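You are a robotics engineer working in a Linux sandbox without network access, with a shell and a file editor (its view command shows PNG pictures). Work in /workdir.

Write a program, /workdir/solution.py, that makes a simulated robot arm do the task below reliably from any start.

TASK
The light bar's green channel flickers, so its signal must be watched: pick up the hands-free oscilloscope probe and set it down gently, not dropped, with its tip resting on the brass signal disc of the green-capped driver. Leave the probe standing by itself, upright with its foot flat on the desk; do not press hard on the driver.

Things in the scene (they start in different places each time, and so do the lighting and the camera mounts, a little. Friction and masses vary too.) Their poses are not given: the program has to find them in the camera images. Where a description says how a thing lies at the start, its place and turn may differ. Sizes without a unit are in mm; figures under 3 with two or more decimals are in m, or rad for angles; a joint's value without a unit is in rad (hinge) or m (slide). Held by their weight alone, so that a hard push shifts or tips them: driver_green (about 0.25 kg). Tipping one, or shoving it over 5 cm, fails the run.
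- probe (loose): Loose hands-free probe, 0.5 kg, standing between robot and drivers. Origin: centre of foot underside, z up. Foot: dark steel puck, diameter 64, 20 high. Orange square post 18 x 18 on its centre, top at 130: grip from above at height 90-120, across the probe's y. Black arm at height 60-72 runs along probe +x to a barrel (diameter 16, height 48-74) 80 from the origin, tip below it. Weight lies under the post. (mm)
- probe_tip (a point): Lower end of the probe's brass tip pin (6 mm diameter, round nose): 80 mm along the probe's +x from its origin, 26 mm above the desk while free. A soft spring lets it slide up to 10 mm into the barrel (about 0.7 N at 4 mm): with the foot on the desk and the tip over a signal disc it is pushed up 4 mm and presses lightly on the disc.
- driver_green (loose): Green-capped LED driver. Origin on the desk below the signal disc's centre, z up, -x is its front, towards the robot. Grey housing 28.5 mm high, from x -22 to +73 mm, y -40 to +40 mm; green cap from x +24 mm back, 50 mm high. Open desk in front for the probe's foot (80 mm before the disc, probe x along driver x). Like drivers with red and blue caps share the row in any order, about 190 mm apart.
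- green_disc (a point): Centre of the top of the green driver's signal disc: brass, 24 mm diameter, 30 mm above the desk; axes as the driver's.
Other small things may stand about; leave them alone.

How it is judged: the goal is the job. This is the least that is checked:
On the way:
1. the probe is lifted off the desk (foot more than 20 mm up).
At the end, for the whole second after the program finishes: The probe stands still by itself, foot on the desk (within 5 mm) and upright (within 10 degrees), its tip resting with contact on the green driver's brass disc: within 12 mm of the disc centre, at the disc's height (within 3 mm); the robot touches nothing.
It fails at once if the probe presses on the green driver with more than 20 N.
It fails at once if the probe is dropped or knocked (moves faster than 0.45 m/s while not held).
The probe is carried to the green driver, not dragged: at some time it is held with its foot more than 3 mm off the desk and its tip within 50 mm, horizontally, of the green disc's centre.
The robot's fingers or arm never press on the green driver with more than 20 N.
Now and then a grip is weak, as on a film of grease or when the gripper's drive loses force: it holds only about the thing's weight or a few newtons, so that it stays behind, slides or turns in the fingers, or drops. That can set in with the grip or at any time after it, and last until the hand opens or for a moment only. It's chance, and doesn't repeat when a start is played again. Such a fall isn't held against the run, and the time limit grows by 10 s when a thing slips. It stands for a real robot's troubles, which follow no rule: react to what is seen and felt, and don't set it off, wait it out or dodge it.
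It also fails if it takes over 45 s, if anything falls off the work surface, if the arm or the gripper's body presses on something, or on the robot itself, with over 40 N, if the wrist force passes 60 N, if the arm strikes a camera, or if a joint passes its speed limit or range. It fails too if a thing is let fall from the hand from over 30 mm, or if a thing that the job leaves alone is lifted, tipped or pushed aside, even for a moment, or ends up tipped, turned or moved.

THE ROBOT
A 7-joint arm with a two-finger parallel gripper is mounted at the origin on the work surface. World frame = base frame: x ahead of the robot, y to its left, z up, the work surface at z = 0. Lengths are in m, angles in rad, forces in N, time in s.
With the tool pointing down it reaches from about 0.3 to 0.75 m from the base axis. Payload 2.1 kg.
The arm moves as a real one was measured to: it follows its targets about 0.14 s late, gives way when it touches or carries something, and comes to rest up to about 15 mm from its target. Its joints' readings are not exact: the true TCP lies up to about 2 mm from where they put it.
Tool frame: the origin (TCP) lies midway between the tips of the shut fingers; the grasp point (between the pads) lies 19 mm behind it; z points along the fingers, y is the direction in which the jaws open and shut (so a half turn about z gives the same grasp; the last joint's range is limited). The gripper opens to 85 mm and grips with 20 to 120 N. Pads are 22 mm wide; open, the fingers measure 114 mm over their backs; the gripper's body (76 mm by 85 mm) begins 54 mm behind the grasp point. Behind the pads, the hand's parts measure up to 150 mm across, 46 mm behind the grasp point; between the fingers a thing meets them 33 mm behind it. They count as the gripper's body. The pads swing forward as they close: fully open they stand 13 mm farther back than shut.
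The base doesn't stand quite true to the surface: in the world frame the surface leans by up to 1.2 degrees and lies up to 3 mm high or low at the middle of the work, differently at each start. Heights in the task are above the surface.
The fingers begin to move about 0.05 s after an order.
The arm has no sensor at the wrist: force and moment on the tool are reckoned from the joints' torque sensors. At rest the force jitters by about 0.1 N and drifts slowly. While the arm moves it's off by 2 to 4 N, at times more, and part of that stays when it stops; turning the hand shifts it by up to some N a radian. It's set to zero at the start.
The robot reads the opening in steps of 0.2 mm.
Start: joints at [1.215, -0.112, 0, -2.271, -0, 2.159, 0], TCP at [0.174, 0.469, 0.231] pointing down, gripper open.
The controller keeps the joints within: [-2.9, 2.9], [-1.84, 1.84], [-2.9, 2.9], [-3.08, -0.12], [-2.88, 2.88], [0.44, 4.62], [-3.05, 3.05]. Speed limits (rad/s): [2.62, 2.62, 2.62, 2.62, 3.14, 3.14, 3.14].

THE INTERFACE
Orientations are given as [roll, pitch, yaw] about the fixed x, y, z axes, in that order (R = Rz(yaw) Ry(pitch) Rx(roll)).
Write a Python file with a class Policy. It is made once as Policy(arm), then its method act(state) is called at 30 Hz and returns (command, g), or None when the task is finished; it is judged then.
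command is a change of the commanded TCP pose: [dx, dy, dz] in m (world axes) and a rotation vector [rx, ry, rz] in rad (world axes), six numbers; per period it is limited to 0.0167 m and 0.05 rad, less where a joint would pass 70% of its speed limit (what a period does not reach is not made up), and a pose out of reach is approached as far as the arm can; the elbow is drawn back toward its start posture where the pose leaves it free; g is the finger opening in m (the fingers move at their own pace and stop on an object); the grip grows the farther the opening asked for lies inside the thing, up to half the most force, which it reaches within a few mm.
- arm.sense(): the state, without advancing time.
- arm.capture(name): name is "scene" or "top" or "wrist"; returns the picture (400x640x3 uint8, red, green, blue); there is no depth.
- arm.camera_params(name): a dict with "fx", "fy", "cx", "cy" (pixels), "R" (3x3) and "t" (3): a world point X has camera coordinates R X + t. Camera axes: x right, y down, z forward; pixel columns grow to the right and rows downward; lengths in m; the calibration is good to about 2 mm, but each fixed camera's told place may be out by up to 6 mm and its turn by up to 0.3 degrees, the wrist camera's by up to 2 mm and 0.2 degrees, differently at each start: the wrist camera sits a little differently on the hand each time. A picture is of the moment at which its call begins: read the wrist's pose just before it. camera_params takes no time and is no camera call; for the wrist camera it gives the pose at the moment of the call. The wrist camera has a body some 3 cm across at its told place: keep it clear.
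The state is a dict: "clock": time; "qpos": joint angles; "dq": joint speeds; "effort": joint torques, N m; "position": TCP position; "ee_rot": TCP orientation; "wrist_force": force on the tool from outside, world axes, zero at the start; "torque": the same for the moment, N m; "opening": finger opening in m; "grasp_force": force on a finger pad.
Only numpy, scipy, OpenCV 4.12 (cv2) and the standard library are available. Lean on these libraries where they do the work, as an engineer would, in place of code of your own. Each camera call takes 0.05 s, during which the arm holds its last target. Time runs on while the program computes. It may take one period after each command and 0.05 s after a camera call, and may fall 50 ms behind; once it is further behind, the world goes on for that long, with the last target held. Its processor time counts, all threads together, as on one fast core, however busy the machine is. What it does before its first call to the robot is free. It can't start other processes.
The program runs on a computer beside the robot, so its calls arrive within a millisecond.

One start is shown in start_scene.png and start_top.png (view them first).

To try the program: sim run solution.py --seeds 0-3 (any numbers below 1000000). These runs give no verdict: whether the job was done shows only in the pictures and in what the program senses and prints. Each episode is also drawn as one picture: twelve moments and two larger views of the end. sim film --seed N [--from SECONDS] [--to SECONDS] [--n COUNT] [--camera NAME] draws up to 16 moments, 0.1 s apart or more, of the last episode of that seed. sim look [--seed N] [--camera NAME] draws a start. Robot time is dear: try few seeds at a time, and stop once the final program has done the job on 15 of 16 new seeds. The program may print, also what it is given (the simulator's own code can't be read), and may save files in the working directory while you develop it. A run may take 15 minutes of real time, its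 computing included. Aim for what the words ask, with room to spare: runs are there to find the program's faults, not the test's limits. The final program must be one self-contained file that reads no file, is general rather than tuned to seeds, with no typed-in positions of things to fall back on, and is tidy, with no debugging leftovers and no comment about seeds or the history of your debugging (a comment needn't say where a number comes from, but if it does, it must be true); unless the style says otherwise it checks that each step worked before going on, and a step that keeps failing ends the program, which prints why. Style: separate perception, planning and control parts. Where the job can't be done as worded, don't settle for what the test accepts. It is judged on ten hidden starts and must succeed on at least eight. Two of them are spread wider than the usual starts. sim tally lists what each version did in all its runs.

View /workdir/start_scene.png

View /workdir/start_top.png

```bash
cd /workdir; ls -la; sim --help; sim run --help; sim look --help; sim film --help; nproc; python3 -V
```

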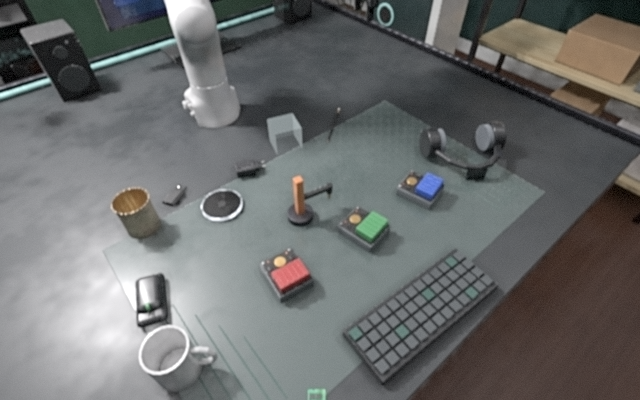

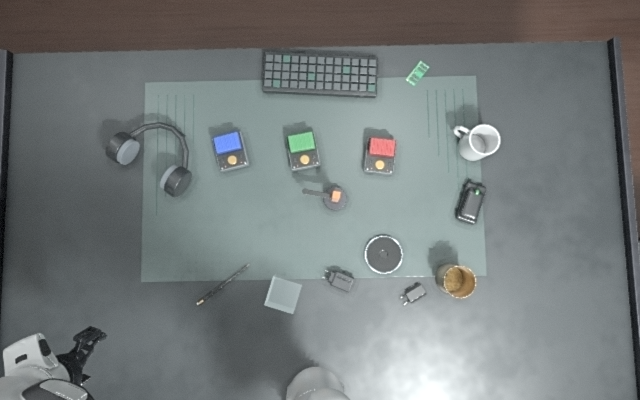

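```text
total 664
drwxr-xr-x  3 agent agent   4096 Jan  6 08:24 .
drwxr-xr-x 23 root  root    4096 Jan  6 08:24 ..
drwxr-xr-x  2 agent agent   4096 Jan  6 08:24 pics
-rw-r--r--  1 agent agent 357059 Jan  1  1970 start_scene.png
-rw-r--r--  1 agent agent 304479 Jan  1  1970 start_top.png
usage: sim [-h] {run,look,film,tally} ...

positional arguments:
  {run,look,film,tally}

options:
  -h, --help            show this help message and exit
usage: sim run [-h] [--seeds SEEDS] [--film] program

positional arguments:
  program

options:
  -h, --help     show this help message and exit
  --seeds SEEDS
  --film
usage: sim look [-h] [--seed SEED] [--camera CAMERA]

options:
  -h, --help       show this help message and exit
  --seed SEED
  --camera CAMERA
usage: sim film [-h] [--seed SEED] [--from START] [--to STOP] [--n N]
                [--camera CAMERA]

options:
  -h, --help       show this help message and exit
  --seed SEED
  --from START
  --to STOP
  --n N
  --camera CAMERA
4
Python 3.13.15
```

```bash
cd /workdir; for s in 1 2 3 4 5 6 7 8; do sim look --seed $s --camera top; done; sim look --seed 1 --camera wrist; sim look --seed 1; ls pics; sim tally
```

```text
picture: /workdir/pics/look_1.png
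picture: /workdir/pics/look_2.png
picture: /workdir/pics/look_3.png
picture: /workdir/pics/look_4.png
picture: /workdir/pics/look_5.png
picture: /workdir/pics/look_6.png
picture: /workdir/pics/look_7.png
picture: /workdir/pics/look_8.png
picture: /workdir/pics/look_9.png
picture: /workdir/pics/look_10.png
look_1.png
look_10.png
look_2.png
look_3.png
look_4.png
look_5.png
look_6.png
look_7.png
look_8.png
look_9.png
no runs yet
```

```bash
cd /workdir; python3 -c "
import cv2,numpy as np
I=[cv2.imread(f'pics/look_{i}.png') for i in range(1,11)]
print([i.shape for i in I])
I=[cv2.resize(i,(640,400)) for i in I]
cv2.imwrite('m.png',np.vstack([np.hstack(I[i:i+2]) for i in range(0,10,2)]))"
```

View /workdir/m.png

```text
[(400, 640, 3), (400, 640, 3), (400, 640, 3), (400, 640, 3), (400, 640, 3), (400, 640, 3), (400, 640, 3), (400, 640, 3), (400, 640, 3), (400, 640, 3)]
```

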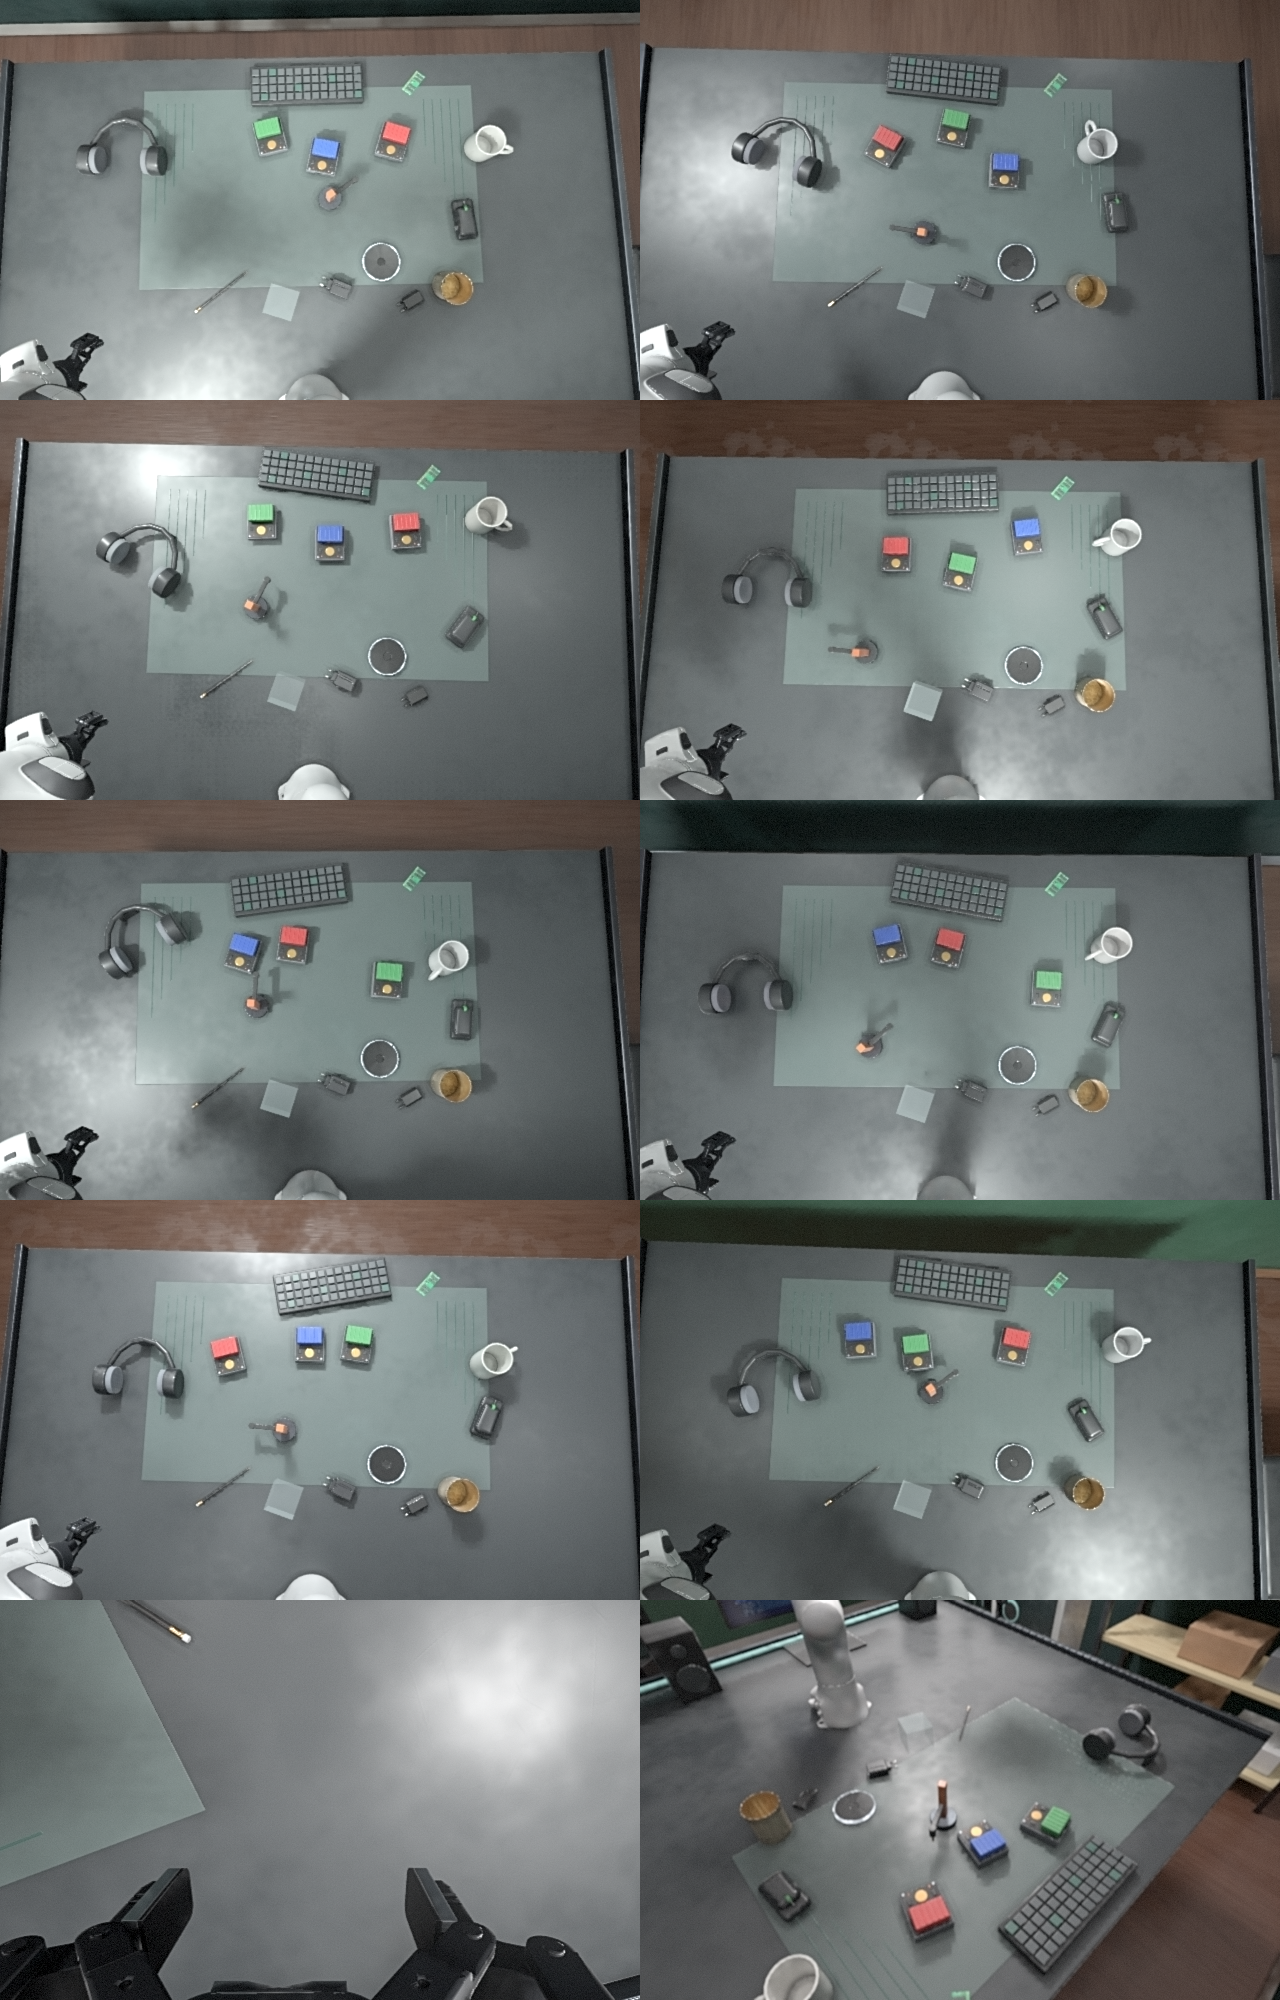

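```bash
cd /workdir; mkdir -p data; cat > explore.py <<'E'
import numpy as np, cv2, pickle, time
from scipy.spatial.transform import Rotation as Rot
np.set_printoptions(precision=4,suppress=True,linewidth=160)
class Policy:
    def __init__(s,arm):
        s.arm=arm; s.g=s.run(); s.shots=[]; s.log=[]
    def shot(s,n):
        st=s.arm.sense(); p=s.arm.camera_params(n); im=s.arm.capture(n); s.shots.append((n,st,p,im)); return p,im
    def act(s,st):
        s.st=st; s.log.append((st,getattr(s,'p',None)))
        return next(s.g,None)
    def go(s,p,R,T,hold=1.0):
        p0,R0=s.p.copy(),s.R; rv=(R*R0.inv()).as_rotvec(); n=int(T*30)
        for i in range(1,n+1):
            u=i/n;u=u*u*(3-2*u)
            pn=p0+(p-p0)*u; Rn=Rot.from_rotvec(rv*u)*R0
            c=np.r_[pn-s.p,(Rn*s.R.inv()).as_rotvec()]; s.p,s.R=pn,Rn
            yield c,0.085
        for i in range(int(hold*30)):
            yield np.zeros(6),0.085
            if i%6==5: print(' ',s.st['position']-p,(Rot.from_euler('xyz',s.st['ee_rot'])*R.inv()).as_rotvec(),s.st['wrist_force'])
    def run(s):
        print(s.st)
        s.p=np.array(s.st['position']); s.R=Rot.from_euler('xyz',s.st['ee_rot'])
        for n in('top','scene','wrist'):
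            p,im=s.shot(n); print(n,p,-np.array(p['R']).T@np.array(p['t']))
        Rc=np.array(p['R']); print('cam in tool',s.R.inv().apply(-Rc.T@np.array(p['t'])-s.p), s.R.as_matrix().T@Rc.T)
        for pos,yaw in(([.42,0.05,.25],0),([.55,0.05,.2],0),([.55,-.1,.2],0),([.45,0,.2],0.8)):
            yield from s.go(np.array(pos),Rot.from_euler('xyz',[np.pi,0,yaw]),2)
            print(s.st['qpos']); s.shot('wrist')
        s.shot('scene');s.shot('top')
        pickle.dump((s.shots,s.log),open('data/e0.pkl','wb'))
E
sim run explore.py --seeds 1; python3 -c "
import cv2,numpy as np,pickle
S,L=pickle.load(open('data/e0.pkl','rb'))
I=[s[3][...,::-1] for s in S[3:]]
cv2.imwrite('m.png',np.vstack([np.hstack(I[i:i+2]) for i in range(0,6,2)]))"
```

View /workdir/m.png

```text
seed 1: ran (13.75 s)
  peaks (forces smoothed over 0.04 s; joint_speed as a share of its limit): {'wrist_N': 1.11, 'joint_speed': 0.24}
  printed:
    {'clock': 0.0, 'qpos': array([ 1.215 , -0.1118,  0.    , -2.2716,  0.    ,  2.1591, -0.    ]), 'dq': array([-0.0026,  0.0001,  0.0034,  0.0025,  0.0016,  0.0029,  0.001 ]), 'effort': array([ -0.4241, -26.6681,  -0.5614,  23.0864,   0.664 ,   2.4636,  -0.0682]), 'position': array([0.174 , 0.4683, 0.231 ]), 'ee_rot': array([-3.1416,  0.0008,  1.215 ]), 'wrist_force': array([0., 0., 0.]), 'torque': array([ 0.0062, -0.0143,  0.0042]), 'grasp_force': 0.0, 'opening': 0.085405}
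    top {'fx': 435.18818399530534, 'fy': 435.18818399530534, 'cx': 318.63103751221394, 'cy': 193.43145516464446, 'R': array([[-0.0201, -0.9998, -0.0016],
           [-0.9947,  0.0202, -0.1007],
           [ 0.1007, -0.0004, -0.9949]]), 't': array([-0.0054,  0.5458,  1.159 ])} [ 0.4261 -0.0159  1.2081]
    scene {'fx': 373.4931160549573, 'fy': 373.4931160549573, 'cx': 316.52284146171127, 'cy': 197.9522323620248, 'R': array([[ 0.6749,  0.7379, -0.005 ],
           [ 0.5378, -0.4965, -0.6814],
           [-0.5053,  0.4571, -0.7319]]), 't': array([-0.3555, -0.2642,  1.1937])} [ 0.9852 -0.4145  0.6919]
    wrist {'fx': 363.6690320955393, 'fy': 363.6690320955393, 'cx': 324.2261042392314, 'cy': 202.54686061335815, 'R': array([[-0.9374,  0.3482,  0.0001],
           [ 0.3333,  0.8971,  0.29  ],
           [ 0.1009,  0.2718, -0.957 ]]), 't': array([-0.0088, -0.5148,  0.2338])} [0.1398 0.4013 0.373 ]
    cam in tool [-0.0749 -0.0088 -0.1419] [[-0.0001  0.9568  0.2907]
     [-1.     -0.     -0.0001]
     [-0.0001 -0.2907  0.9568]]
      [-0.0047 -0.0007 -0.0023] [ 0.0151 -0.0037  0.0207] [-3.8955  1.1447 -0.805 ]
      [-0.0041 -0.0007 -0.0031] [ 0.004  -0.0026  0.0214] [-4.9113  1.9193 -0.7491]
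      [-0.0038 -0.0017 -0.0024] [-0.0044 -0.0053  0.0205] [-4.776   1.8085 -1.3123]
      [-0.0037 -0.0025 -0.0018] [-0.0078 -0.0065  0.0154] [-5.5975  1.7466 -0.8702]
      [-0.0039 -0.0025 -0.0018] [-0.0095 -0.0062  0.0102] [-5.1755  2.123  -0.5747]
    [ 0.3815 -0.3953 -0.2484 -2.4981 -0.1229  2.1152  0.2047]
      [-0.0063 -0.0037 -0.0025] [-0.0219  0.0058 -0.0055] [-4.0185  1.4269  1.3334]
      [-0.0059 -0.0035 -0.0022] [-0.0213  0.0051 -0.0053] [-4.7394  1.2767  1.1745]
      [-0.0059 -0.0034 -0.0022] [-0.0207  0.0051 -0.0053] [-4.7472  0.9483  1.2894]
      [-0.0059 -0.0033 -0.0022] [-0.0202  0.0052 -0.0053] [-5.2656  0.9817  1.2793]
      [-0.0059 -0.0032 -0.0022] [-0.0197  0.0053 -0.0053] [-5.2909  1.1267  1.2121]
    [ 0.2017  0.0668 -0.1097 -2.147  -0.0147  2.2062  0.1062]
      [-0.0063 -0.0016 -0.0017] [-0.0196  0.0059 -0.0054] [-4.6499  0.6717  0.1072]
      [-0.0062 -0.0014 -0.0017] [-0.0193  0.0057 -0.005 ] [-4.9431  0.693   0.5535]
      [-0.0061 -0.0011 -0.0017] [-0.0187  0.0056 -0.0046] [-5.0224  0.8972  0.6772]
      [-0.0061 -0.0011 -0.0018] [-0.0181  0.0055 -0.0047] [-5.027   0.8507  0.5369]
      [-0.0061 -0.001  -0.0018] [-0.0175  0.0055 -0.0047] [-4.9348  0.7397  0.7185]
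    [-0.0677  0.0829 -0.1105 -2.1262 -0.0112  2.2062 -0.1665]
      [ 0.0042 -0.0039 -0.005 ] [-0.0099  0.0209 -0.0135] [ 0.0665 -0.7911  0.3789]
      [ 0.0041 -0.0039 -0.0051] [-0.0099  0.0207 -0.0114] [ 0.1118 -0.717  -0.0129]
      [ 0.0041 -0.0039 -0.0051] [-0.0099  0.0207 -0.0111] [ 0.0971 -0.7356 -0.1416]
      [ 0.0041 -0.0039 -0.0051] [-0.0099  0.0207 -0.0111] [ 0.1104 -0.8349 -0.1679]
      [ 0.0041 -0.0039 -0.0051] [-0.0099  0.0207 -0.0111] [ 0.1017 -0.773  -0.0667]
    [-0.0099 -0.1826  0.0059 -2.4459 -0.0112  2.2426 -0.786 ]
seed 1 drawn, picture: /workdir/pics/film_1_1.png
1 run
```

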